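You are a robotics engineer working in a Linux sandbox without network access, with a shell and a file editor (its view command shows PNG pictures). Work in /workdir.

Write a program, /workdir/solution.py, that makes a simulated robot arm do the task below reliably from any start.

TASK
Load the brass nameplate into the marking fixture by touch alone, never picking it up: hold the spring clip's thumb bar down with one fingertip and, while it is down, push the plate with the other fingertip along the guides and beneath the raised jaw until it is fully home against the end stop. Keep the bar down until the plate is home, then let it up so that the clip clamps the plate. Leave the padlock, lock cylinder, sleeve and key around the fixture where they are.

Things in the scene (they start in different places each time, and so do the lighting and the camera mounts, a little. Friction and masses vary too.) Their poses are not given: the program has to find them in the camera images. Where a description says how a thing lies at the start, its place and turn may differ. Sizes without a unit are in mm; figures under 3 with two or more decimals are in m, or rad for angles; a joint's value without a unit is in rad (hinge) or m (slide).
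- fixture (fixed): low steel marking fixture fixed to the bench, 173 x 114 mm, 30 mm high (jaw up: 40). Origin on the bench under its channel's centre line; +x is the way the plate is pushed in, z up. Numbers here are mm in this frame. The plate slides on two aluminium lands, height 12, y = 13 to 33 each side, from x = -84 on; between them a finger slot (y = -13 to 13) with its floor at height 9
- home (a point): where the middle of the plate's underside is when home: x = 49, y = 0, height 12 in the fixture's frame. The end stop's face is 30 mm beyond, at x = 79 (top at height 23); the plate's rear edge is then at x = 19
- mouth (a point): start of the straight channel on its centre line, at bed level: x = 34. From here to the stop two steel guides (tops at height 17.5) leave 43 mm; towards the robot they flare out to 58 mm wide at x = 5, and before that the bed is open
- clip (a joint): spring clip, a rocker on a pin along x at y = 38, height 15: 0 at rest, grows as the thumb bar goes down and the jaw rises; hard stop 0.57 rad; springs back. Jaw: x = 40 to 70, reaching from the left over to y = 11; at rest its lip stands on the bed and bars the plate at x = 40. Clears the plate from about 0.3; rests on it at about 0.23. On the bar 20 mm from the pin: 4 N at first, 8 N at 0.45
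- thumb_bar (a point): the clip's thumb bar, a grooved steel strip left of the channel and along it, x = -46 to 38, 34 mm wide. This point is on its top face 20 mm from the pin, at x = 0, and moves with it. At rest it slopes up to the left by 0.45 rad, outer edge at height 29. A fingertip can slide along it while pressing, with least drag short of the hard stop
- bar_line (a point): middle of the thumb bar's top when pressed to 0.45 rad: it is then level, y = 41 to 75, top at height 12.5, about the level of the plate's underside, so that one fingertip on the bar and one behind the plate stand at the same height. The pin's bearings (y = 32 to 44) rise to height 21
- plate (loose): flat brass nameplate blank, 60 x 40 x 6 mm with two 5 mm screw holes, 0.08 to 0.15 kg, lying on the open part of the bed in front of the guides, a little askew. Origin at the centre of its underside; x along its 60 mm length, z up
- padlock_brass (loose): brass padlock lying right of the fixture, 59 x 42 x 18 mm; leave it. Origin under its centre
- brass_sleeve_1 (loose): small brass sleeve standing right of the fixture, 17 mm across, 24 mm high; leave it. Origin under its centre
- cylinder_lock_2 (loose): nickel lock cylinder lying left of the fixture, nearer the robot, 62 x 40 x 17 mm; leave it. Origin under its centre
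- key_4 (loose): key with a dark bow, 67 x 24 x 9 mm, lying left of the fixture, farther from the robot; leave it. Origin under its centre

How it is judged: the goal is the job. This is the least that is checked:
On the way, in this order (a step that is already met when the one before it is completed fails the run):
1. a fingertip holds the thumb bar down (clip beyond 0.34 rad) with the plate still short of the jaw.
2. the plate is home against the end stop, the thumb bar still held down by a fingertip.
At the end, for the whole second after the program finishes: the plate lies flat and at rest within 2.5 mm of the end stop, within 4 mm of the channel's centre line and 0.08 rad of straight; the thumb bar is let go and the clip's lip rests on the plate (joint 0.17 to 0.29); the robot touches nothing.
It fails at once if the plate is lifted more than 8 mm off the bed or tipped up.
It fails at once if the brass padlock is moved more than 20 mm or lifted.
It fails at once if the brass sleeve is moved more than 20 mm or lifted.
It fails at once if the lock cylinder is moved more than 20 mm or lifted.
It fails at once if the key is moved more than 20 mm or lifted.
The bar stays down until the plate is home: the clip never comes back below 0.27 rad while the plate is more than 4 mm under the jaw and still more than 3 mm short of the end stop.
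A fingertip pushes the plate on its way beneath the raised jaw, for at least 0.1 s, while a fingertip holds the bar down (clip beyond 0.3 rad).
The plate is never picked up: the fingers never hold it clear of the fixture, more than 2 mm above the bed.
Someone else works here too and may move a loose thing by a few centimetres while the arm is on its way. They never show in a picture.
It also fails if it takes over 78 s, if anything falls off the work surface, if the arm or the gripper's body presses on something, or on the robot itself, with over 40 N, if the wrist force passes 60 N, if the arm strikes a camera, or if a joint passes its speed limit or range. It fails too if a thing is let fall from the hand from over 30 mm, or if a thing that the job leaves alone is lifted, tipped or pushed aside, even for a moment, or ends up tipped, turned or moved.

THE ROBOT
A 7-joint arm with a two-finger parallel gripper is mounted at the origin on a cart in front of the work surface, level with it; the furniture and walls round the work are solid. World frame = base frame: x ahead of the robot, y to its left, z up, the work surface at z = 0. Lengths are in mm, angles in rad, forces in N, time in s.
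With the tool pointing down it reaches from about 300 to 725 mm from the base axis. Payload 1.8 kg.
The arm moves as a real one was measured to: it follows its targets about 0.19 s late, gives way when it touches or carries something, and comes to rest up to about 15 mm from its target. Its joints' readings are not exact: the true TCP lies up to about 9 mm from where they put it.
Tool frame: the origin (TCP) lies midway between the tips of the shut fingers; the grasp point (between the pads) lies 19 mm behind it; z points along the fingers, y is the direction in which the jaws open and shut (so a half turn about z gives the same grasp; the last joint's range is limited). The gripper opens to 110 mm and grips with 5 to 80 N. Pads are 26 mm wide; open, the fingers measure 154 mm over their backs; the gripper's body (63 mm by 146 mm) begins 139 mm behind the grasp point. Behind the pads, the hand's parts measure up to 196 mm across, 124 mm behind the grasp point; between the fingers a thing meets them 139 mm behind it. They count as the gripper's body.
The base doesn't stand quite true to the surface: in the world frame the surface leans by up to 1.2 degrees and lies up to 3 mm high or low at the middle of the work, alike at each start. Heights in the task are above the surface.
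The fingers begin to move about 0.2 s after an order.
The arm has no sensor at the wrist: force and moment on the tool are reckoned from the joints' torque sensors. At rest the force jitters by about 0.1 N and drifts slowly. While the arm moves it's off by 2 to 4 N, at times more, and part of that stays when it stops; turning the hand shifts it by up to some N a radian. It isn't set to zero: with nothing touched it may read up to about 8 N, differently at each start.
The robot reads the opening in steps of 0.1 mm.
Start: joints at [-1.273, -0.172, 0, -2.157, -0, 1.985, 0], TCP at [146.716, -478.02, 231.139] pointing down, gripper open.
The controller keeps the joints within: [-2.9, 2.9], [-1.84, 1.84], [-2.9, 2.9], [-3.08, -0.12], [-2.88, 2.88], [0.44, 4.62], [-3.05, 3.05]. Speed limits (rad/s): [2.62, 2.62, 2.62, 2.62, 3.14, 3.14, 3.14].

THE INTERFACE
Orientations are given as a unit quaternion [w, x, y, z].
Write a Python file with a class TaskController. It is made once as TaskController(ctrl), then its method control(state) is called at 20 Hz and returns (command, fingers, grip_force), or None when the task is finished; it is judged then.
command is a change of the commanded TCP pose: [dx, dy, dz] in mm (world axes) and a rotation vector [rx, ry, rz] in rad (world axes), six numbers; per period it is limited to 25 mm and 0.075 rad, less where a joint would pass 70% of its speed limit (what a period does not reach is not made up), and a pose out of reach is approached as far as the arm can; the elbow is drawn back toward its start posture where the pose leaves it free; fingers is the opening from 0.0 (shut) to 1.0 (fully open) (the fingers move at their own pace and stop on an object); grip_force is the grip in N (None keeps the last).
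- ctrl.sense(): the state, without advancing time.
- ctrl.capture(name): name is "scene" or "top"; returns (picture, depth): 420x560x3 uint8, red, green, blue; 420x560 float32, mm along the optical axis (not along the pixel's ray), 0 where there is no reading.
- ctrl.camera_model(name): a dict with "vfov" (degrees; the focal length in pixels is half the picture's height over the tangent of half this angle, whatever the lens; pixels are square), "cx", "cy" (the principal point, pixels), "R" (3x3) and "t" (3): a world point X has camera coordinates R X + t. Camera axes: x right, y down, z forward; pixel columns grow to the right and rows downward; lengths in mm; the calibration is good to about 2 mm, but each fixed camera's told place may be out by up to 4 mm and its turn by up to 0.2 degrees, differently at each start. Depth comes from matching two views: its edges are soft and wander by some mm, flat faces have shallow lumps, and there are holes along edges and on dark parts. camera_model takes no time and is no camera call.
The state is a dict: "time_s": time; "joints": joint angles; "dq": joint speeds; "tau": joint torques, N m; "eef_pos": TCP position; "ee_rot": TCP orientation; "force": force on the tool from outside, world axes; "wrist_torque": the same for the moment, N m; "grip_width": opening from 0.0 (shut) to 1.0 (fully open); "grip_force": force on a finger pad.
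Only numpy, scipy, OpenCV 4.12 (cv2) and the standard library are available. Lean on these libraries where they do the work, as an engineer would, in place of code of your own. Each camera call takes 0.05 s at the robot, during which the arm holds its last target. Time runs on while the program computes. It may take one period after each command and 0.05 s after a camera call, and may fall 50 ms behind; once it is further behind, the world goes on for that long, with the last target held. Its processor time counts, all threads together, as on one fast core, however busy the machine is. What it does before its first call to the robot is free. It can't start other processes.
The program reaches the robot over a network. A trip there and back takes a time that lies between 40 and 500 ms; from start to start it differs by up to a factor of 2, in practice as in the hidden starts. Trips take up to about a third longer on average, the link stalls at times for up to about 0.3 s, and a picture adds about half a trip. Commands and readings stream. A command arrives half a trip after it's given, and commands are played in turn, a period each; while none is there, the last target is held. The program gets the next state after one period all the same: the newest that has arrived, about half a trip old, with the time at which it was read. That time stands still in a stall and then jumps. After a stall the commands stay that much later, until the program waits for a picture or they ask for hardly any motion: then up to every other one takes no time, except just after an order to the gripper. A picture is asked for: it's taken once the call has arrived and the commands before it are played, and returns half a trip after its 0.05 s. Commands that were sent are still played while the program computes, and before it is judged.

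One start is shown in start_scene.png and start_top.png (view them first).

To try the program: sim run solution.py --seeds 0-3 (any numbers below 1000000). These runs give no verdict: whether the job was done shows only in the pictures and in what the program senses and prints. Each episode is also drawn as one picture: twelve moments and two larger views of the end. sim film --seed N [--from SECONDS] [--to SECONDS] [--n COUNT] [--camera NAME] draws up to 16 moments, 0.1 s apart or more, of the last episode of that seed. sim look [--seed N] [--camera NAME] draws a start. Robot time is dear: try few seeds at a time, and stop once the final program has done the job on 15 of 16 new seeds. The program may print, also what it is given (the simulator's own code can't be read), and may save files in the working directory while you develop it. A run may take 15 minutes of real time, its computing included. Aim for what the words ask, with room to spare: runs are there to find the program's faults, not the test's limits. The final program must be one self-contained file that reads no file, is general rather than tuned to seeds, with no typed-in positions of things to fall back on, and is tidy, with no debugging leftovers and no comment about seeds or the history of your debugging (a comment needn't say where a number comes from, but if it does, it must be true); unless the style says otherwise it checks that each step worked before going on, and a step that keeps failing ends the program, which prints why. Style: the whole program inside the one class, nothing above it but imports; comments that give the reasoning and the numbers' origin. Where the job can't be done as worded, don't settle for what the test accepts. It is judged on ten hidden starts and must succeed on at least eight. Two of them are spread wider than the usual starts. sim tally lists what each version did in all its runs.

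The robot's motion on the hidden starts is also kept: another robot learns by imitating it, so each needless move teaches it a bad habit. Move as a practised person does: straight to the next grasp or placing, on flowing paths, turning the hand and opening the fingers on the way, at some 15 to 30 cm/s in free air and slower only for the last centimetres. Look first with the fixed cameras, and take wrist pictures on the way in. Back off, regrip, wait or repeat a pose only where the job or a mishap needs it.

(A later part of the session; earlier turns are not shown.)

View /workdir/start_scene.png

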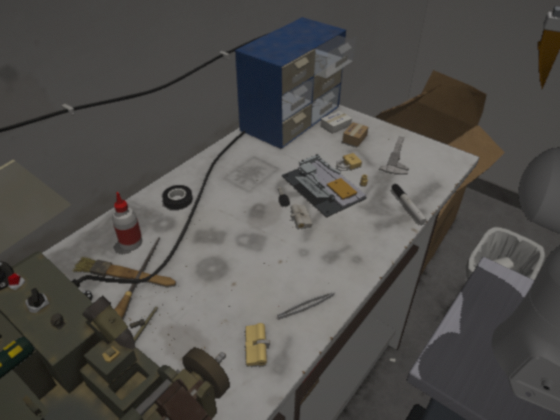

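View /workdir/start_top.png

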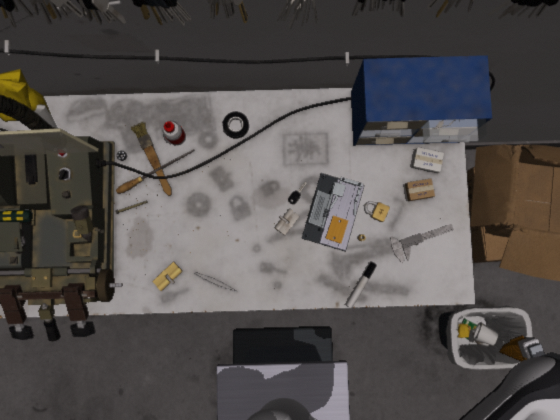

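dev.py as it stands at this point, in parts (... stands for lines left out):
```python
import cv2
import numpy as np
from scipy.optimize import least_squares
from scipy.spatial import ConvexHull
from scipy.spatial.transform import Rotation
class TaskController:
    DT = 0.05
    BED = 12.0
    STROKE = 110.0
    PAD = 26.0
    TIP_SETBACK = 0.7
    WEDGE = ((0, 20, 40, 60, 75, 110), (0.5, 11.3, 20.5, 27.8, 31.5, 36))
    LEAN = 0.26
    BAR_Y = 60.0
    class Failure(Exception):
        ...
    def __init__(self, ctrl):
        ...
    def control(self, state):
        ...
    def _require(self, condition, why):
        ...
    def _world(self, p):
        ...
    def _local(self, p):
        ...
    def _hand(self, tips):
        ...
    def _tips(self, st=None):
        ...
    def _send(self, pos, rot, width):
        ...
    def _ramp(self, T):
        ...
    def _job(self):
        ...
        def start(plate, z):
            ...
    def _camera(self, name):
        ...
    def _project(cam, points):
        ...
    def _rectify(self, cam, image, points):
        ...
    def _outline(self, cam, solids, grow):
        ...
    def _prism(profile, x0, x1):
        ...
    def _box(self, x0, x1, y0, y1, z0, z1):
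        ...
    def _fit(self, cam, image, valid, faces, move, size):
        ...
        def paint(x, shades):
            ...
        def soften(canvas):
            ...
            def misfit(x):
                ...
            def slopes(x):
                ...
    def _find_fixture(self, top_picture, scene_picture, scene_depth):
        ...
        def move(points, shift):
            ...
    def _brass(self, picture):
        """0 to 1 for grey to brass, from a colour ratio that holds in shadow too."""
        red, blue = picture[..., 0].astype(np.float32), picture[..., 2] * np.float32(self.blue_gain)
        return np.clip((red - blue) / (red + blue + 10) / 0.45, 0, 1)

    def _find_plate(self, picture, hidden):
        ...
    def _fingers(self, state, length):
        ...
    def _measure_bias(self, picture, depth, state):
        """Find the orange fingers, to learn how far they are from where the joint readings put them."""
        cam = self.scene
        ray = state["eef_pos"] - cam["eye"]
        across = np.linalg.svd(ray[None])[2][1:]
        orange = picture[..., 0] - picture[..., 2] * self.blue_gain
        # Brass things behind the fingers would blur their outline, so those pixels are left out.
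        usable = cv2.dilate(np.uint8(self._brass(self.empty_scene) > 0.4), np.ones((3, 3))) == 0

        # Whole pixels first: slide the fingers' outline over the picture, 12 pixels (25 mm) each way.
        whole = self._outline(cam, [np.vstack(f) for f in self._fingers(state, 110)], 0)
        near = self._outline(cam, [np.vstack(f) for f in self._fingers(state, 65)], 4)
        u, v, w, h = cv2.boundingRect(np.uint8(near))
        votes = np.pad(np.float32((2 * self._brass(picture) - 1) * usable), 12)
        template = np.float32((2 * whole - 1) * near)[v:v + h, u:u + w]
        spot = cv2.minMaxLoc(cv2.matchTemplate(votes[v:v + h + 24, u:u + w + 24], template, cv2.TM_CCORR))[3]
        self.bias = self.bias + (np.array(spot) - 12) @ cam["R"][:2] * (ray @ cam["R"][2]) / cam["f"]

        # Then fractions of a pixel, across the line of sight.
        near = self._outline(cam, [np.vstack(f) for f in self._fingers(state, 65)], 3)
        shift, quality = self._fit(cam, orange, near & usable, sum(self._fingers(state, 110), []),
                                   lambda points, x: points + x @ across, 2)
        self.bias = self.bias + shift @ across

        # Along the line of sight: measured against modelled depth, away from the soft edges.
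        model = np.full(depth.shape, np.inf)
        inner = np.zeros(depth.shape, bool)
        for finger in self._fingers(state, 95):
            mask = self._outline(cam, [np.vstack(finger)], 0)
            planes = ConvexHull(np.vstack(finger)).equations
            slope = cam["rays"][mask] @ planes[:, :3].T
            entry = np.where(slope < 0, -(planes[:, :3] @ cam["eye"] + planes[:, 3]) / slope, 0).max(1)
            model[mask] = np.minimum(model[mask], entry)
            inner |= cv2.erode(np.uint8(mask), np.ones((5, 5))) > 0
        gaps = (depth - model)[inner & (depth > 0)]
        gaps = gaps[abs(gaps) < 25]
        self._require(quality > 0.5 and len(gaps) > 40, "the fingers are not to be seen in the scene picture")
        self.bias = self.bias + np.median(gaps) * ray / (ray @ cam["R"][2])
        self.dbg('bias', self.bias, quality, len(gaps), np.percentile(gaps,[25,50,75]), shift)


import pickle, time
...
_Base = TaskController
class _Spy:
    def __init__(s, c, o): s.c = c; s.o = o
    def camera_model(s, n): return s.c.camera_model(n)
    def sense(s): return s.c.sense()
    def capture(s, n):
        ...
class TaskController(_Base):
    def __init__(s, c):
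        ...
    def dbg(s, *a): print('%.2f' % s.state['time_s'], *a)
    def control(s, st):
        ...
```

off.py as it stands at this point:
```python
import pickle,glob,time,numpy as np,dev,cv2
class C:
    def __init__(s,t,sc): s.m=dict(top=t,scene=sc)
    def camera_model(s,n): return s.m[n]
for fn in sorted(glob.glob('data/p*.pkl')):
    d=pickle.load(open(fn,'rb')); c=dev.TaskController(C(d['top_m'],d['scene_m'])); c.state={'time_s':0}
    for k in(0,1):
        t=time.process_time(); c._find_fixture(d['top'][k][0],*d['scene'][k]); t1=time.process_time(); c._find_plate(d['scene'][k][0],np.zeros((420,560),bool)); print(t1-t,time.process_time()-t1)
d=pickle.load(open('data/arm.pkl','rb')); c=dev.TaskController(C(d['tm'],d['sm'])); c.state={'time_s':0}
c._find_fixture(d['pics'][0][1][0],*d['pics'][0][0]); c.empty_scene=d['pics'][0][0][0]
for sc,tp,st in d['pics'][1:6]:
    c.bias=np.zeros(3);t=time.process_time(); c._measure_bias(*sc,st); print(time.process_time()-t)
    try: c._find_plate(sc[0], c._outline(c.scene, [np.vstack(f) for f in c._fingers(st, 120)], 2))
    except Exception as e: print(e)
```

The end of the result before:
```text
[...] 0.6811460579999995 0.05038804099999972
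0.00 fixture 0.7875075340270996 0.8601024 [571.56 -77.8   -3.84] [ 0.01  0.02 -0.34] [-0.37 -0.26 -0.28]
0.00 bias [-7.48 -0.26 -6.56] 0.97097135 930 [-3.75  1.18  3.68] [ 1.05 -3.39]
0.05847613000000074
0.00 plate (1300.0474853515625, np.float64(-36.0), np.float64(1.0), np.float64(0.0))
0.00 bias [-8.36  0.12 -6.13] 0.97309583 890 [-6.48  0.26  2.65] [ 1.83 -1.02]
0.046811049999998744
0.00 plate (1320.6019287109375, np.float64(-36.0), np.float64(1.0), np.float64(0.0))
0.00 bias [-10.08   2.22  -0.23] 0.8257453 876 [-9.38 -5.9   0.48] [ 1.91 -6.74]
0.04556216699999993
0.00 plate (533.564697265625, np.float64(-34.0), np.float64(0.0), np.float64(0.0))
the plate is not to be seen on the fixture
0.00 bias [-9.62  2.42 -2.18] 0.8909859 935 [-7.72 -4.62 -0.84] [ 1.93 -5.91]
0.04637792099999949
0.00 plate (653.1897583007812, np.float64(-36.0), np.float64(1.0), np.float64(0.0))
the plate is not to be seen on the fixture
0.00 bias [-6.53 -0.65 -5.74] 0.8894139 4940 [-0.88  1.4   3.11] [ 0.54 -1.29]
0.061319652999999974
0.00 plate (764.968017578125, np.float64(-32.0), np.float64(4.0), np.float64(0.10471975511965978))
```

```bash
cd /workdir; python3 - <<'E'
s=open('vision.txt').read()
s=s.replace("""        for finger in self._fingers(state, 95):
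            mask = self._outline(cam, [np.vstack(finger)], 0)
            planes = ConvexHull(np.vstack(finger)).equations""","""        for finger in self._fingers(state, 110):
            mask = self._outline(cam, [np.vstack(finger)], 0)
            planes = ConvexHull(np.vstack(finger)).equations""")
s=s.replace("""        gaps = (depth - model)[inner & (depth > 0)]
""","""        gaps = (depth - model)[inner & near & (depth > 0)]
        self.dbgm=(depth - model)*(inner & near & (depth > 0))
""")
s=s.replace("""near = self._outline(cam, [np.vstack(f) for f in self._fingers(state, 65)], 3)""","""near = self._outline(cam, [np.vstack(f) for f in self._fingers(state, 55)], 3)""")
open('vision.txt','w').write(s)
E
cat head.txt vision.txt wrap.txt > dev.py
cat > off2.py <<'E'
import pickle,glob,time,numpy as np,dev,cv2
class C:
    def __init__(s,t,sc): s.m=dict(top=t,scene=sc)
    def camera_model(s,n): return s.m[n]
d=pickle.load(open('data/arm.pkl','rb')); c=dev.TaskController(C(d['tm'],d['sm'])); c.state={'time_s':0}
c._find_fixture(d['pics'][0][1][0],*d['pics'][0][0]); c.empty_scene=d['pics'][0][0][0]; print(c.blue_gain)
rows=[]
for sc,tp,st in d['pics'][1:5]:
    c.bias=np.zeros(3); c._measure_bias(*sc,st)
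    u,v=c._project(c.scene,st['eef_pos']).astype(int)-[45,60]; sl=np.s_[v:v+90,u:u+90]
    up=lambda a:cv2.resize(a[sl],None,fx=5,fy=5,interpolation=cv2.INTER_NEAREST)
    im=up(sc[0][...,::-1]); g=lambda a:up(cv2.cvtColor(np.clip(a,0,255).astype(np.uint8),cv2.COLOR_GRAY2BGR))
    r=[im,g(c._brass(sc[0])*255),g((sc[0][...,0]-sc[0][...,2]*c.blue_gain)*3+20),g(np.nan_to_num(c.dbgm)*10+128)]
    for f in c._fingers(st,110):
        p=cv2.convexHull((((c._project(c.scene,np.vstack(f))-[u,v])+.5)*5-.5).round().astype(np.int32))
        for i in r: cv2.polylines(i,[p],True,(0,255,0))
    rows.append(np.hstack(r))
cv2.imwrite('a.png',np.vstack(rows))
E
python3 off2.py
```

View /workdir/a.png

```text
0.00 fixture 0.7875075340270996 0.8601024 [571.56 -77.8   -3.84] [ 0.01  0.02 -0.34] [-0.37 -0.26 -0.28]
1.0689655172413792
0.00 bias [-7.08 -1.09 -7.31] 0.977941 619 [-0.23  2.36  4.54] [ 0.99 -3.4 ]
0.00 bias [-8.14 -0.53 -6.46] 0.9765721 565 [-2.01  0.98  3.24] [ 1.64 -0.9 ]
0.00 bias [-9.84  1.77 -0.85] 0.8697159 723 [-8.46 -5.12  1.24] [ 1.9  -6.93]
0.00 bias [-9.3   1.85 -2.71] 0.9367124 740 [-6.76 -3.79 -0.23] [ 1.88 -5.96]
/workdir/dev.py:336: RuntimeWarning: invalid value encountered in multiply
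  self.dbgm=(depth - model)*(inner & near & (depth > 0))
```

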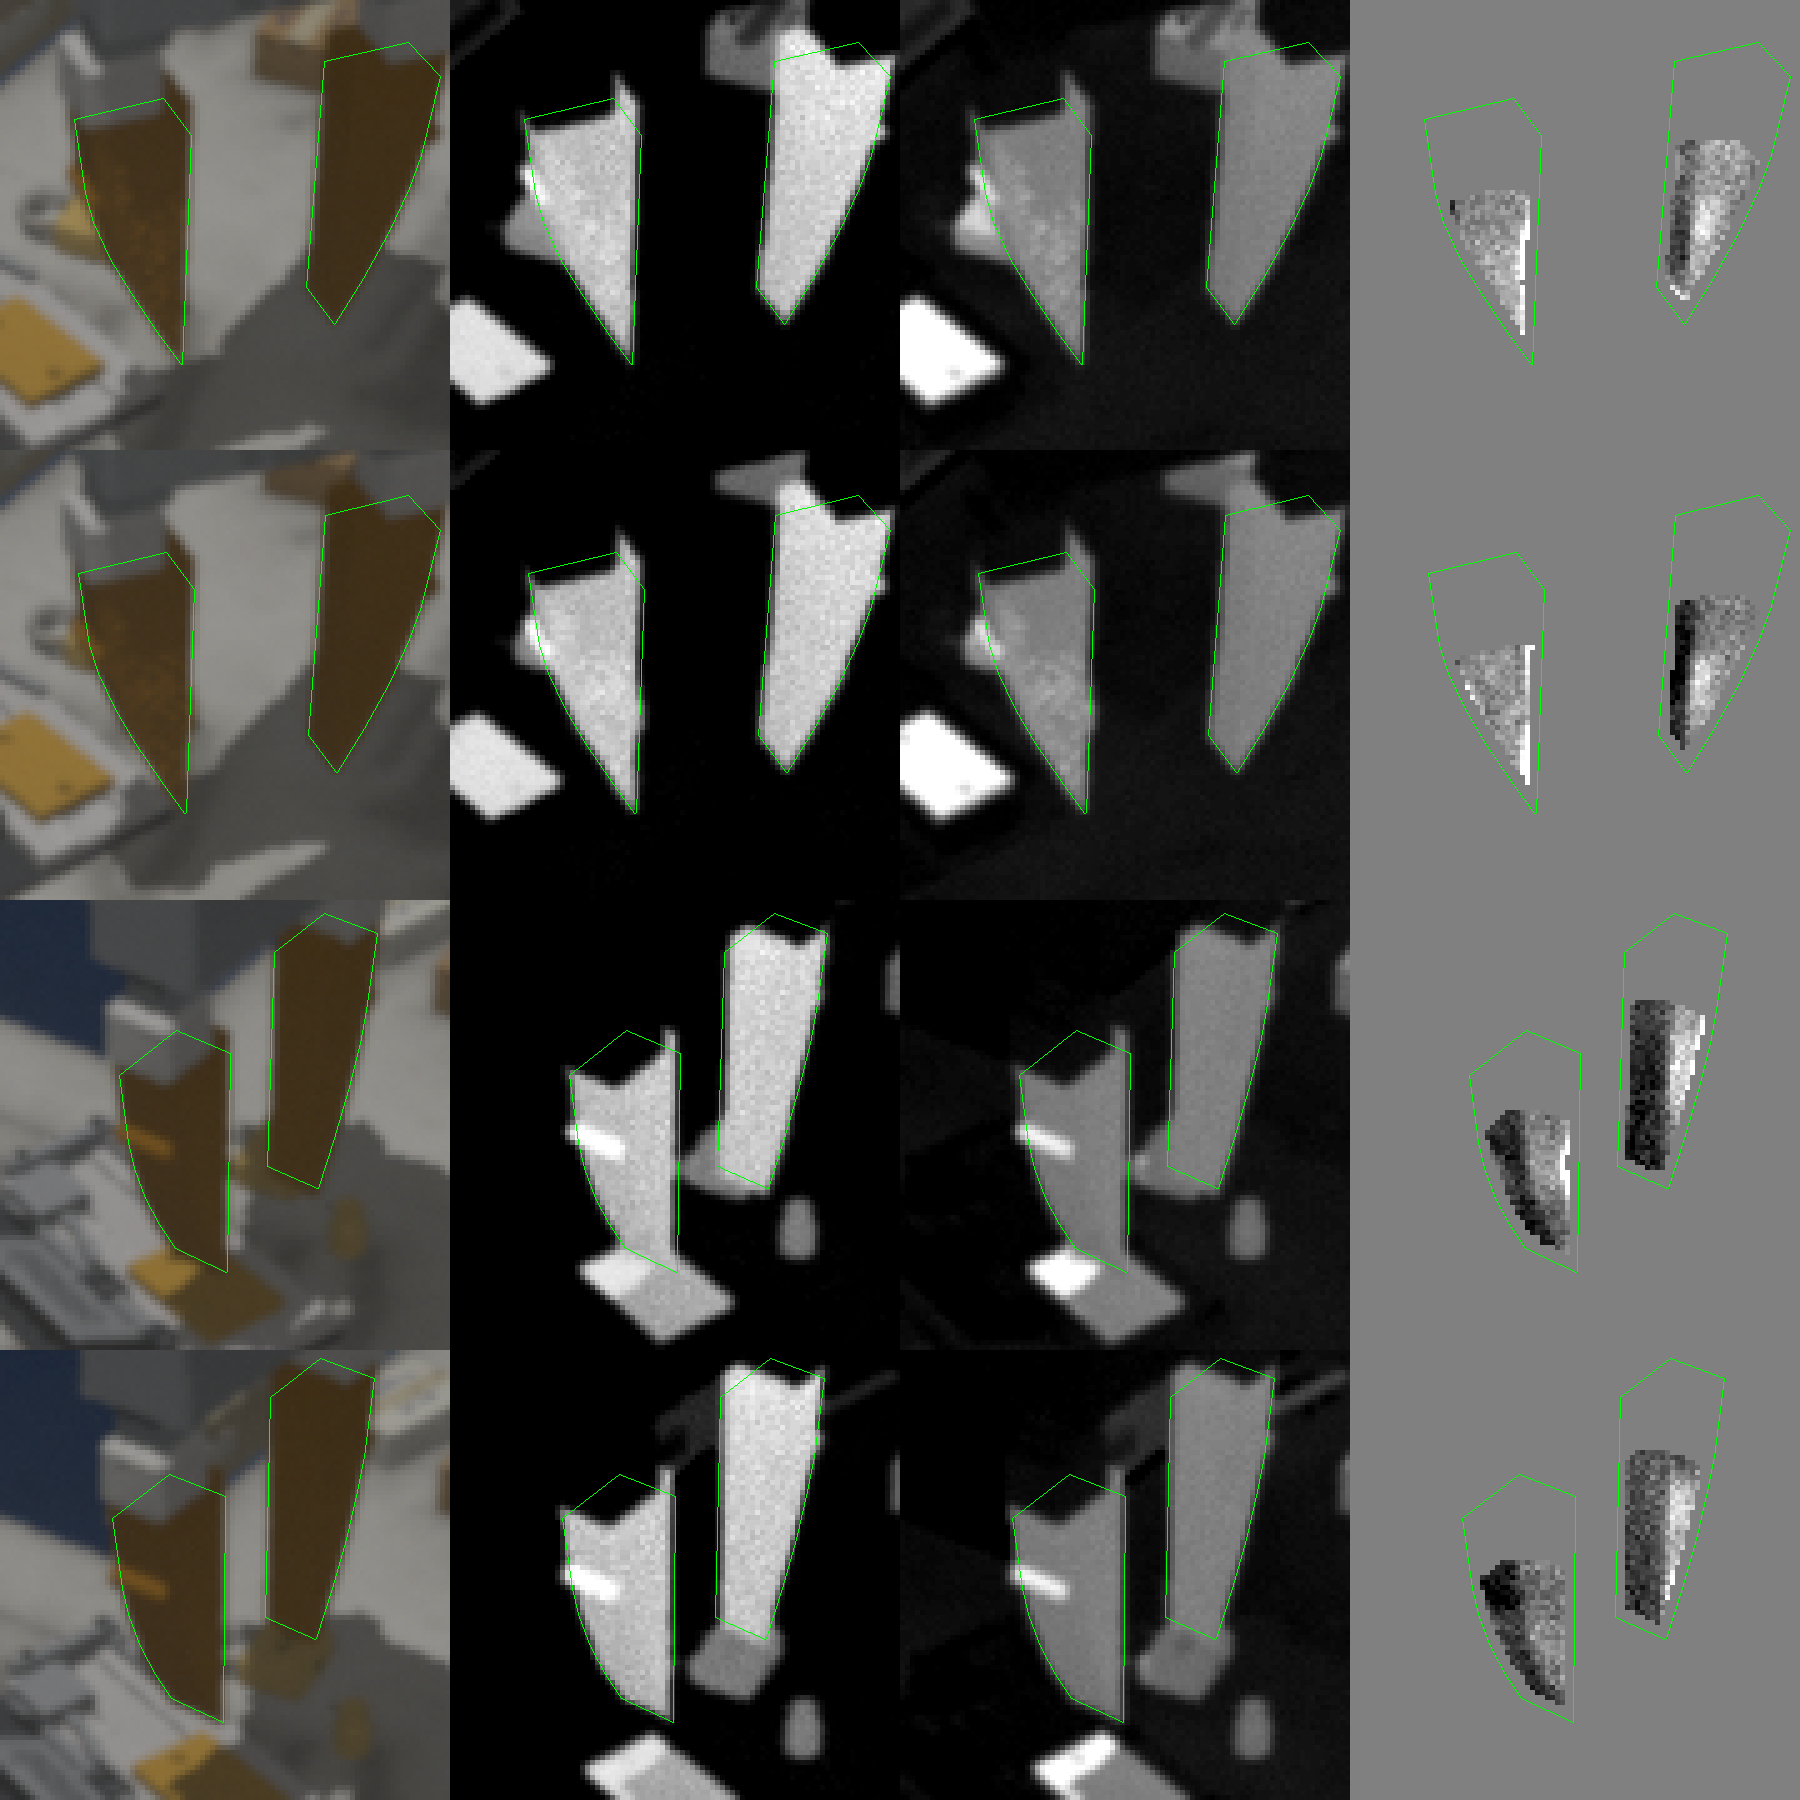

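```bash
cd /workdir; python3 - <<'E'
s=open('vision.txt').read()
i=s.index("        # Along the line of sight: measured")
s=s[:i]+'''        # Along the line of sight, the depth points are laid on the wedges' faces. Depth wanders sideways
        # by a pixel or two, so that fit may shift every way, but only its range is kept.
        clouds = []
        for finger in self._fingers(state, 110):
            corners = np.vstack(finger)
            inner = near & (cv2.erode(np.uint8(self._outline(cam, [corners], 0)), np.ones((5, 5))) > 0)
            inner &= abs(depth - ray @ cam["R"][2]) < 120
            planes = ConvexHull(corners).equations
            facing = planes[:, :3] @ cam["eye"] + planes[:, 3] > 0
            clouds.append((cam["eye"] + depth[inner, None] * cam["rays"][inner], planes[facing]))
        self._require(quality > 0.5 and sum(len(points) for points, _ in clouds) > 100,
                      "the fingers are not to be seen in the scene picture")

        def gaps(x):
            off_face = [((points - x) @ planes[:, :3].T + planes[:, 3]).max(1) for points, planes in clouds]
            return np.concatenate([*off_face, np.repeat(across @ x, 4)])

        shift = least_squares(gaps, np.zeros(3), loss="soft_l1", f_scale=2, max_nfev=15).x
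        self.bias = self.bias + ray * (shift @ ray) / (ray @ ray)
        self.dbg('bias', self.bias, quality, 'lateral', across @ shift)
'''
s=s.replace("/ 0.45, 0, 1)","/ 0.3, 0, 1)").replace("self._brass(self.empty_scene) > 0.4","self._brass(self.empty_scene) > 0.5")
open('vision.txt','w').write(s)
E
cat head.txt vision.txt wrap.txt > dev.py; OMP_NUM_THREADS=1 python3 off.py | tail -16
sim run dev.py --seeds 0
cat > l.py <<'E'
import pickle,sys,numpy as np
from scipy.spatial.transform import Rotation as Ro
d=pickle.load(open(sys.argv[1],'rb')); s=int(sys.argv[2]); k=int(sys.argv[3]) if len(sys.argv)>3 else 2
f=lambda a:' '.join('%6.1f'%x for x in np.ravel(a))
print('t | ref P | ref L | P | L | F | trim | roterr')
for e in d['log'][s::k]:
    re=Ro.from_quat(d['axes']).inv().apply((Ro.from_quat(e['st']['ee_rot'],scalar_first=True)*Ro.from_quat(e['rot']).inv()).as_rotvec())*100
    print('%5.2f'%e['st']['time_s'],f(e['ref'][0]),'|',f(e['ref'][1]),'|',f(e['tips'][0]),'|',f(e['tips'][1]),'|',f(e['F']),'|',f(e['trim'][:3]),'|',f(re),e['ph'])
E
python3 l.py $(ls -t data/r*.pkl|head -1) 60 3
```

```text
0.00 fixture 0.7875075340270996 0.86207503 [571.53 -77.81  -3.84] [ 0.01  0.02 -0.34] [-0.34 -0.27 -0.34]
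0.00 bias [-7.34 -0.53 -6.35] 0.9804823 lateral [1.72 1.38]
0.04475067499999952
0.00 plate (2224.2021484375, np.float64(-36.0), np.float64(2.0), np.float64(0.0))
0.00 bias [-13.83   9.56   3.37] 0.9783814 lateral [-3.07 16.6 ]
0.04428775900000126
0.00 plate (2228.77490234375, np.float64(-36.0), np.float64(1.0), np.float64(0.0))
0.00 bias [-10.66   2.98   0.56] 0.86970043 lateral [3.1 3.8]
0.0507075050000001
0.00 plate (1562.37939453125, np.float64(-35.0), np.float64(1.0), np.float64(0.0))
0.00 bias [-9.24  1.72 -3.  ] 0.94817746 lateral [2.82 0.98]
0.0532249010000001
0.00 plate (2094.54248046875, np.float64(-36.0), np.float64(2.0), np.float64(0.0))
0.00 bias [-5.86 -1.31 -6.58] 0.90877306 lateral [-0.61 -0.2 ]
0.06347539999999974
0.00 plate (1212.0802001953125, np.float64(-34.0), np.float64(3.0), np.float64(0.06981317007977318))
seed 0: ran (17.4 s, 0.32 s of it while the program computed)
  peaks (forces smoothed over 0.04 s; joint_speed as a share of its limit): {'wrist_N': 13.13, 'joint_speed': 0.26}
  printed:
    0.00 fixture 0.7871412634849548 0.86076415 [571.59 -77.72  -3.67] [ 0.01  0.02 -0.34] [-0.35 -0.25 -0.22]
    0.00 plate (2197.79345703125, np.float64(-36.0), np.float64(1.0), np.float64(0.0))
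    cpu 0.71
    4.17 bias [-5.56  0.23 -8.93] 0.9505214 lateral [4.74 0.67]
    4.17 plate (2043.326171875, np.float64(-37.0), np.float64(1.0), np.float64(0.03490658503988659))
    4.17 trim [0.2  1.73 0.95 0.01 0.01 0.01] [[-80.68  -2.33  44.78]
     [-37.04  56.18  42.04]]
    cpu 0.09
    15.77 plate (1829.081787109375, np.float64(25.0), np.float64(2.0), np.float64(-0.13962634015954636))
    cpu 0.05
    data/r63440.pkl
seed 0 drawn, picture: /workdir/pics/film_8_0.png
1 run
t | ref P | ref L | P | L | F | trim | roterr
 3.73  -75.0    1.0   54.5 |  -32.0   60.0   52.0 |  -78.6    2.9   56.2 |  -34.4   61.0   53.9 |   -1.8    2.5   -3.7 |    0.0    0.0    0.0 |    0.2   -0.4   -2.1 
 3.86  -75.0    1.0   54.5 |  -32.0   60.0   52.0 |  -77.4    1.8   54.7 |  -33.4   60.1   52.4 |   -1.7    2.0   -2.7 |    0.0    0.0    0.0 |   -0.1   -0.4   -1.7 
 4.27  -80.6   -2.3   44.4 |  -36.9   56.3   41.7 |  -80.5   -2.6   44.6 |  -36.9   56.0   41.8 |   -1.6    3.8   -2.9 |    0.2    1.7    0.9 |   -1.8   -1.7   -0.9 
 4.42  -79.9   -2.0   42.5 |  -36.2   56.8   39.7 |  -80.2   -2.8   44.6 |  -36.7   55.8   41.8 |   -2.0    4.1   -3.3 |    0.2    1.7    0.9 |   -1.9   -1.7   -1.0 
 4.58  -78.8   -1.4   39.0 |  -35.0   57.7   36.3 |  -78.8   -3.9   44.5 |  -35.3   54.7   41.8 |   -1.6    3.3   -2.9 |    0.2    1.7    0.9 |   -1.9   -1.7   -1.2 
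 4.72  -77.5   -0.8   35.0 |  -33.6   58.8   32.5 |  -78.1   -4.7   43.6 |  -34.5   54.0   40.9 |   -2.2    3.1   -2.5 |    0.2    1.7    0.9 |   -1.9   -1.6   -1.3 
 4.88  -76.5   -0.3   32.0 |  -32.5   59.6   29.5 |  -78.3   -4.3   41.5 |  -34.8   54.7   38.7 |   -1.8    2.4   -2.9 |    0.2    1.7    0.9 |   -1.9   -1.3   -1.3 
 5.03  -76.0   -0.1   30.6 |  -32.0   60.0   28.1 |  -78.8   -3.6   38.5 |  -35.3   55.8   35.5 |   -2.1    2.2   -2.9 |    0.2    1.7    0.9 |   -1.9   -0.8   -1.0 
 5.17  -76.0   -0.0   30.5 |  -32.0   60.0   28.0 |  -79.1   -3.1   35.3 |  -35.5   56.7   32.1 |   -2.1    1.3   -1.9 |    0.2    1.7    0.9 |   -1.9   -0.4   -0.8 
 5.32  -76.0   -0.0   28.2 |  -32.0   60.0   25.7 |  -79.0   -2.9   33.0 |  -35.3   57.2   29.8 |   -1.3    2.0   -2.7 |    0.2    1.7    0.9 |   -1.8   -0.1   -0.6 
 5.47  -76.0   -0.0   25.9 |  -32.0   60.0   23.4 |  -78.6   -2.7   32.0 |  -34.9   57.5   28.7 |   -1.6    1.9   -2.2 |    0.2    1.7    0.9 |   -1.7   -0.0   -0.6 
 5.61  -76.0   -0.0   23.5 |  -32.0   60.0   21.0 |  -78.6   -2.7   31.6 |  -34.9   57.5   28.2 |   -1.7    2.1   -2.1 |    0.2    1.7    0.9 |   -1.7    0.0   -0.5 
 5.77  -76.0   -0.0   21.2 |  -32.0   60.0   18.7 |  -79.3   -2.8   30.2 |  -35.6   57.5   26.7 |   -1.2    2.2   -2.4 |    0.2    1.7    0.9 |   -1.8    0.3   -0.5 
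 5.92  -76.0   -0.0   18.9 |  -32.0   60.0   16.4 |  -80.3   -3.0   28.1 |  -36.7   57.3   24.5 |   -0.4    2.3   -2.6 |    0.2    1.7    0.9 |   -1.8    0.6   -0.4 
 6.08  -76.0   -0.0   16.6 |  -32.0   60.0   14.1 |  -81.3   -3.1   26.1 |  -37.7   57.2   22.3 |   -1.0    3.2   -3.0 |    0.2    1.7    0.9 |   -1.8    1.0   -0.4 
 6.22  -76.0   -0.0   14.3 |  -32.0   60.0   11.8 |  -81.5   -3.1   24.0 |  -38.0   57.2   20.2 |   -0.4    2.6   -3.3 |    0.2    1.7    0.9 |   -1.8    1.1   -0.3 
 6.37  -76.0   -0.0   12.0 |  -32.0   60.0    9.5 |  -81.3   -3.0   21.9 |  -37.8   57.4   18.1 |   -0.5    3.4   -2.8 |    0.2    1.7    0.9 |   -1.8    1.1   -0.3 
 6.51  -76.0   -0.0    9.6 |  -32.0   60.0    7.1 |  -81.2   -2.8   20.6 |  -37.7   57.6   16.9 |   -1.6    2.5    0.5 |    0.2    1.7    0.9 |   -1.7    1.1   -0.3 
 6.67  -76.0   -0.0    7.3 |  -32.0   60.0    4.8 |  -81.1   -2.8   20.5 |  -37.6   57.6   16.8 |   -2.1    2.8    0.9 |    0.2    1.7    0.9 |   -1.6    1.1   -0.3 
 6.83  -76.0   -0.0    5.0 |  -32.0   60.0    2.5 |  -81.1   -2.7   20.1 |  -37.6   57.7   16.4 |   -2.1    2.9    1.0 |    0.2    1.7    0.9 |   -1.6    1.1   -0.2 
 6.96  -76.0   -0.0    2.7 |  -32.0   60.0    0.2 |  -81.1   -2.4   19.0 |  -37.6   58.0   15.4 |   -2.7    2.7    1.5 |    0.2    1.7    0.9 |   -1.5    1.2   -0.2 
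 7.12  -76.0   -0.0    0.4 |  -32.0   60.0   -2.1 |  -81.0   -1.8   16.9 |  -37.6   58.6   13.3 |   -3.2    2.8    2.1 |    0.2    1.7    0.9 |   -1.4    1.2   -0.2 
 7.28  -76.0   -0.0   -2.0 |  -32.0   60.0   -4.5 |  -80.9   -1.4   15.0 |  -37.5   59.0   11.5 |   -2.0    3.4    1.6 |    0.2    1.7    0.9 |   -1.3    1.2   -0.2 
 7.42  -76.0   -0.0   -3.5 |  -32.0   60.0   -6.0 |  -80.9   -1.2   13.3 |  -37.5   59.3    9.7 |   -2.1    2.3    1.5 |    0.2    1.7    0.9 |   -1.3    1.3   -0.1 
 7.58  -76.0   -0.0   -3.5 |  -32.0   60.0   -6.0 |  -80.9   -1.0   11.5 |  -37.5   59.5    8.0 |   -1.5    3.1    2.3 |    0.2    1.7    0.9 |   -1.2    1.3   -0.1 
 7.72  -76.0   -0.0   -3.5 |  -32.0   60.0   -6.0 |  -80.8   -0.9   10.0 |  -37.5   59.6    6.5 |   -1.2    3.7    2.2 |    0.2    1.7    0.9 |   -1.2    1.3   -0.1 
 7.87  -76.0   -0.0   -3.5 |  -32.0   60.0   -6.0 |  -80.8   -0.8    9.3 |  -37.5   59.6    5.8 |   -1.1    3.8    2.4 |    0.2    1.7    0.9 |   -1.1    1.3   -0.1 
 8.03  -76.0   -0.0   -3.5 |  -32.0   60.0   -6.0 |  -80.8   -0.8    9.2 |  -37.5   59.6    5.7 |   -1.1    3.7    2.5 |    0.2    1.7    0.9 |   -1.1    1.3   -0.1 
 8.18  -76.0   -0.0   -3.5 |  -32.0   60.0   -6.0 |  -80.9   -0.8    9.1 |  -37.5   59.6    5.6 |   -1.1    3.9    2.5 |    0.2    1.7    0.9 |   -1.1    1.4   -0.1 
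 8.32  -71.1   -0.0   -3.5 |  -28.8   60.0   -6.0 |  -80.9   -0.8    9.0 |  -37.5   59.6    5.5 |   -1.2    3.4    2.8 |    0.2    1.7    0.9 |   -1.1    1.3   -2.0 
 8.47  -66.2   -0.0   -3.5 |  -25.7   60.0   -6.0 |  -80.8   -0.8    9.0 |  -37.5   59.6    5.5 |   -1.2    3.6    2.9 |    0.2    1.7    0.9 |   -1.1    1.3   -3.9 
 8.62  -61.3   -0.0   -3.5 |  -22.5   60.0   -6.0 |  -79.8   -0.9    8.9 |  -37.1   59.8    5.6 |   -2.8    2.4    2.4 |    0.2    1.7    0.9 |   -0.9    1.1   -5.1 
 8.76  -56.3   -0.0   -3.5 |  -19.3   60.0   -6.0 |  -77.7   -0.4    8.1 |  -36.3   60.1    5.1 |   -4.6    2.0    2.6 |    0.2    1.7    0.9 |   -0.6    0.9   -5.8 
 8.92  -51.4   -0.0   -3.5 |  -16.1   60.0   -6.0 |  -74.1    0.4    6.4 |  -34.3   60.7    3.8 |   -5.9    1.1    3.1 |    0.2    1.7    0.9 |   -0.1    0.6   -6.2 
 9.07  -46.5   -0.0   -3.5 |  -13.0   60.0   -6.0 |  -68.3    2.0    5.9 |  -30.1   62.2    3.8 |   -6.3   -0.7    2.2 |    0.2    1.7    0.9 |    0.5    0.3   -6.7 
 9.20  -41.6   -0.0   -3.5 |   -9.8   60.0   -6.0 |  -63.6    3.5    5.8 |  -26.7   63.5    4.1 |   -5.5    0.4    2.8 |    0.2    1.7    0.9 |    0.9    0.2   -7.5 
 9.37  -36.7   -0.0   -3.5 |   -6.6   60.0   -6.0 |  -59.7    4.1    5.6 |  -24.7   64.1    3.8 |   -6.1    1.6    2.5 |    0.2    1.7    0.9 |    1.1    0.6   -7.5 
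 9.53  -31.8   -0.0   -3.5 |   -3.4   60.0   -6.0 |  -56.5    4.4    5.6 |  -23.3   64.4    3.7 |   -6.1    0.8    1.5 |    0.2    1.7    0.9 |    1.1    1.1   -7.5 
 9.67  -26.9   -0.0   -3.5 |   -0.3   60.0   -6.0 |  -51.7    5.1    5.6 |  -20.1   65.2    3.9 |   -7.1   -0.8    2.6 |    0.2    1.7    0.9 |    1.2    1.0   -7.9 
 9.82  -22.0   -0.0   -3.5 |    2.9   60.0   -6.0 |  -47.2    5.7    5.6 |  -17.4   65.7    3.9 |   -6.5    0.3    2.7 |    0.2    1.7    0.9 |    1.3    1.1   -8.0 
 9.97  -17.0   -0.0   -3.5 |    6.1   60.0   -6.0 |  -43.0    6.0    5.6 |  -14.8   66.0    4.0 |   -7.4   -0.6    3.5 |    0.2    1.7    0.9 |    1.3    1.2   -8.2 
10.12  -12.1   -0.0   -3.5 |    9.3   60.0   -6.0 |  -38.7    6.2    5.7 |  -12.2   66.3    4.1 |   -7.6    2.7    3.0 |    0.2    1.7    0.9 |    1.4    1.4   -8.4 
10.28   -7.2   -0.0   -3.5 |   12.4   60.0   -6.0 |  -34.5    6.4    5.7 |   -9.8   66.4    4.1 |   -6.9    0.1    2.2 |    0.2    1.7    0.9 |    1.4    1.5   -8.5 
10.42   -2.3   -0.0   -3.5 |   15.6   60.0   -6.0 |  -30.1    6.5    5.8 |   -7.1   66.6    4.2 |   -8.1    1.2    2.6 |    0.2    1.7    0.9 |    1.4    1.6   -8.8 
10.57    2.6   -0.0   -3.5 |   18.8   60.0   -6.0 |  -25.3    6.7    5.9 |   -4.0   66.7    4.3 |   -8.3    1.1    2.4 |    0.2    1.7    0.9 |    1.4    1.6   -8.9 
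10.72    7.5   -0.0   -3.5 |   22.0   60.0   -6.0 |  -20.5    6.8    5.9 |   -0.9   66.8    4.4 |   -8.2    0.8    3.9 |    0.2    1.7    0.9 |    1.4    1.7   -9.0 
10.88   12.4   -0.0   -3.5 |   25.1   60.0   -6.0 |  -16.9    8.2    5.9 |    0.7   68.2    4.5 |  -10.2    1.3    3.2 |    0.2    1.7    0.9 |    1.5    2.1   -8.9 
11.02   17.3   -0.0   -3.5 |   28.3   60.0   -6.0 |  -14.9    8.1    5.9 |    1.0   68.2    4.4 |  -10.0    1.3    1.7 |    0.2    1.7    0.9 |    1.4    2.7   -9.1 
11.18   22.3   -0.0   -3.5 |   31.5   60.0   -6.0 |  -12.3    7.7    6.0 |    1.8   67.8    4.4 |  -11.7    0.1    1.7 |    0.2    1.7    0.9 |    1.4    3.3   -9.0 
11.32   27.2   -0.0   -3.5 |   34.7   60.0   -6.0 |  -10.3    7.6    6.0 |    2.0   67.7    4.4 |  -13.2   -0.3    1.2 |    0.2    1.7    0.9 |    1.3    3.9   -9.0 
11.47   32.1   -0.0   -3.5 |   37.8   60.0   -6.0 |   -8.2    7.6    6.0 |    2.2   67.7    4.4 |  -13.5    0.6    1.5 |    0.2    1.7    0.9 |    1.2    4.6   -8.9 
11.62   37.0    0.0   -3.5 |   41.0   60.0   -6.0 |   -6.2    7.6    6.0 |    2.5   67.7    4.4 |  -14.5    1.0    3.2 |    0.2    1.7    0.9 |    1.1    5.2   -8.9 
11.78   37.0    0.0   -3.5 |   41.0   60.0   -6.0 |   -4.1    7.6    6.0 |    2.8   67.7    4.5 |  -14.3    0.7    3.1 |    0.2    1.7    0.9 |    1.2    5.8   -6.0 
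11.92   37.0    0.0   -3.5 |   41.0   60.0   -6.0 |   -2.2    7.7    6.1 |    3.0   67.8    4.5 |  -14.1    1.2    2.9 |    0.2    1.7    0.9 |    1.2    6.4   -3.3 
12.07   37.0    0.0   -3.5 |   41.0   60.0   -6.0 |    0.6    7.8    6.1 |    5.0   67.8    4.6 |  -14.8    0.2    2.9 |    0.2    1.7    0.9 |    1.2    6.5   -1.9 
12.22   37.0    0.0   -3.5 |   41.0   60.0   -6.0 |    0.7    7.7    6.1 |    5.0   67.7    4.5 |  -15.2    0.6    3.1 |    0.2    1.7    0.9 |    1.1    6.7   -1.7 
12.37   37.0    0.0   -3.5 |   41.0   60.0   -6.0 |    0.9    7.7    6.1 |    5.0   67.7    4.5 |  -15.5    0.8    3.6 |    0.2    1.7    0.9 |    0.9    6.7   -1.5 
12.51   37.0    0.0   -3.5 |   41.0   60.0   -6.0 |    0.9    7.7    6.1 |    5.0   67.7    4.4 |  -15.3    1.1    3.5 |    0.2    1.7    0.9 |    0.8    6.7   -1.4 
12.67   37.0    0.0   -3.5 |   41.0   60.0   -6.0 |    1.0    7.6    6.1 |    5.0   67.6    4.3 |  -15.4    1.2    3.4 |    0.2    1.7    0.9 |    0.7    6.6   -1.3 
12.81   34.7    0.0   -3.5 |   38.7   60.0   -6.0 |    1.1    7.6    6.1 |    5.0   67.6    4.3 |  -15.2    2.1    3.4 |    0.2    1.7    0.9 |    0.6    6.6   -1.2 
12.97   28.6    0.0   -3.5 |   32.6   60.0   -6.0 |    1.1    7.5    6.1 |    5.0   67.6    4.2 |  -15.0    1.6    3.7 |    0.2    1.7    0.9 |    0.4    6.6   -1.1 
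13.12   21.1    0.0   -3.5 |   25.1   60.0   -6.0 |    1.1    7.6    6.1 |    5.0   67.6    4.1 |  -14.7    1.6    4.1 |    0.2    1.7    0.9 |    0.3    6.6   -1.1 
13.28   16.1    0.0   -3.5 |   20.1   60.0   -6.0 |    1.0    7.6    6.0 |    4.9   67.7    4.0 |  -14.2    0.7    4.2 |    0.2    1.7    0.9 |    0.2    6.5   -1.0 
13.42   15.0    0.0   -3.5 |   19.0   60.0   -6.0 |    0.6    7.5    5.9 |    4.3   67.6    3.7 |  -11.9    1.1    4.8 |    0.2    1.7    0.9 |    0.1    6.6   -0.9 
13.56   14.9    0.0   -3.0 |   18.9   60.0   -5.5 |    0.4    7.6    5.9 |    4.2   67.6    3.7 |  -10.9    1.2    4.5 |    0.2    1.7    0.9 |    0.0    6.2   -0.9 
13.72   14.6    0.0   -0.3 |   18.6   60.0   -2.8 |    0.4    7.6    6.0 |    4.1   67.7    3.8 |   -9.7    0.9    3.5 |    0.2    1.7    0.9 |   -0.0    5.6   -0.8 
13.87   13.8    0.0    6.0 |   17.8   60.0    3.5 |    0.4    7.6    6.1 |    4.1   67.7    3.9 |   -9.5    1.4    3.6 |    0.2    1.7    0.9 |   -0.1    5.3   -0.8 
14.01   12.6    0.0   16.1 |   16.6   60.0   13.6 |    0.4    7.6    6.3 |    4.1   67.7    4.1 |   -9.7    1.7    2.4 |    0.2    1.7    0.9 |   -0.1    5.2   -0.7 
14.16   10.9    0.0   29.5 |   14.9   60.0   27.0 |    0.5    7.7    7.1 |    4.2   67.7    4.9 |   -9.6    1.8    0.3 |    0.2    1.7    0.9 |   -0.2    5.1   -0.7 
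14.32    8.9    0.0   45.3 |   12.9   60.0   42.8 |    1.2    7.9   10.8 |    4.7   68.0    8.6 |  -11.0    0.7   -0.6 |    0.2    1.7    0.9 |   -0.1    4.6   -0.4 
14.47    6.8    0.0   62.1 |   10.8   60.0   59.6 |    3.5    7.3   18.0 |    7.0   67.3   15.9 |   -4.0    0.1   -3.8 |    0.2    1.7    0.9 |   -0.1    3.5   -0.4 
14.62    4.8    0.0   78.4 |    8.8   60.0   75.9 |   10.9    4.3   31.2 |   14.7   64.4   29.1 |   -4.1   -0.6   -4.6 |    0.2    1.7    0.9 |   -0.0    1.2   -0.9 
14.78    3.0    0.0   92.8 |    7.0   60.0   90.3 |   16.0    4.1   46.3 |   20.0   64.2   44.6 |   -3.3    1.0   -4.2 |    0.2    1.7    0.9 |    0.2   -0.8   -1.0 
14.92    1.6    0.0  104.1 |    5.6   60.0  101.6 |   14.7    4.2   62.1 |   18.5   64.2   60.3 |   -2.8   -0.3   -4.6 |    0.2    1.7    0.9 |    0.2   -1.1   -0.8 
15.06    0.6    0.0  111.6 |    4.6   60.0  109.1 |   12.0    4.0   77.5 |   15.8   64.0   75.7 |   -4.2   -0.7   -3.5 |    0.2    1.7    0.9 |    0.2   -1.2   -0.6 
15.22    0.1    0.0  115.5 |    4.1   60.0  113.0 |    9.6    3.6   92.4 |   13.3   63.6   90.5 |   -3.8   -0.4   -3.1 |    0.2    1.7    0.9 |    0.1   -1.3   -0.5 
15.37    0.0    0.0  116.5 |    4.0   60.0  114.0 |    8.3    3.2  102.8 |   11.9   63.3  100.9 |   -3.9   -0.4   -4.6 |    0.2    1.7    0.9 |    0.1   -1.4   -0.4 
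15.52    0.0    0.0  116.5 |    4.0   60.0  114.0 |    7.5    2.9  109.0 |   11.1   63.0  107.1 |   -4.7   -1.1   -4.0 |    0.2    1.7    0.9 |    0.0   -1.5   -0.3 
15.67    0.0    0.0  116.5 |    4.0   60.0  114.0 |    7.2    2.7  111.3 |   10.7   62.8  109.4 |   -2.8    0.1   -4.7 |    0.2    1.7    0.9 |   -0.0   -1.5   -0.3
```

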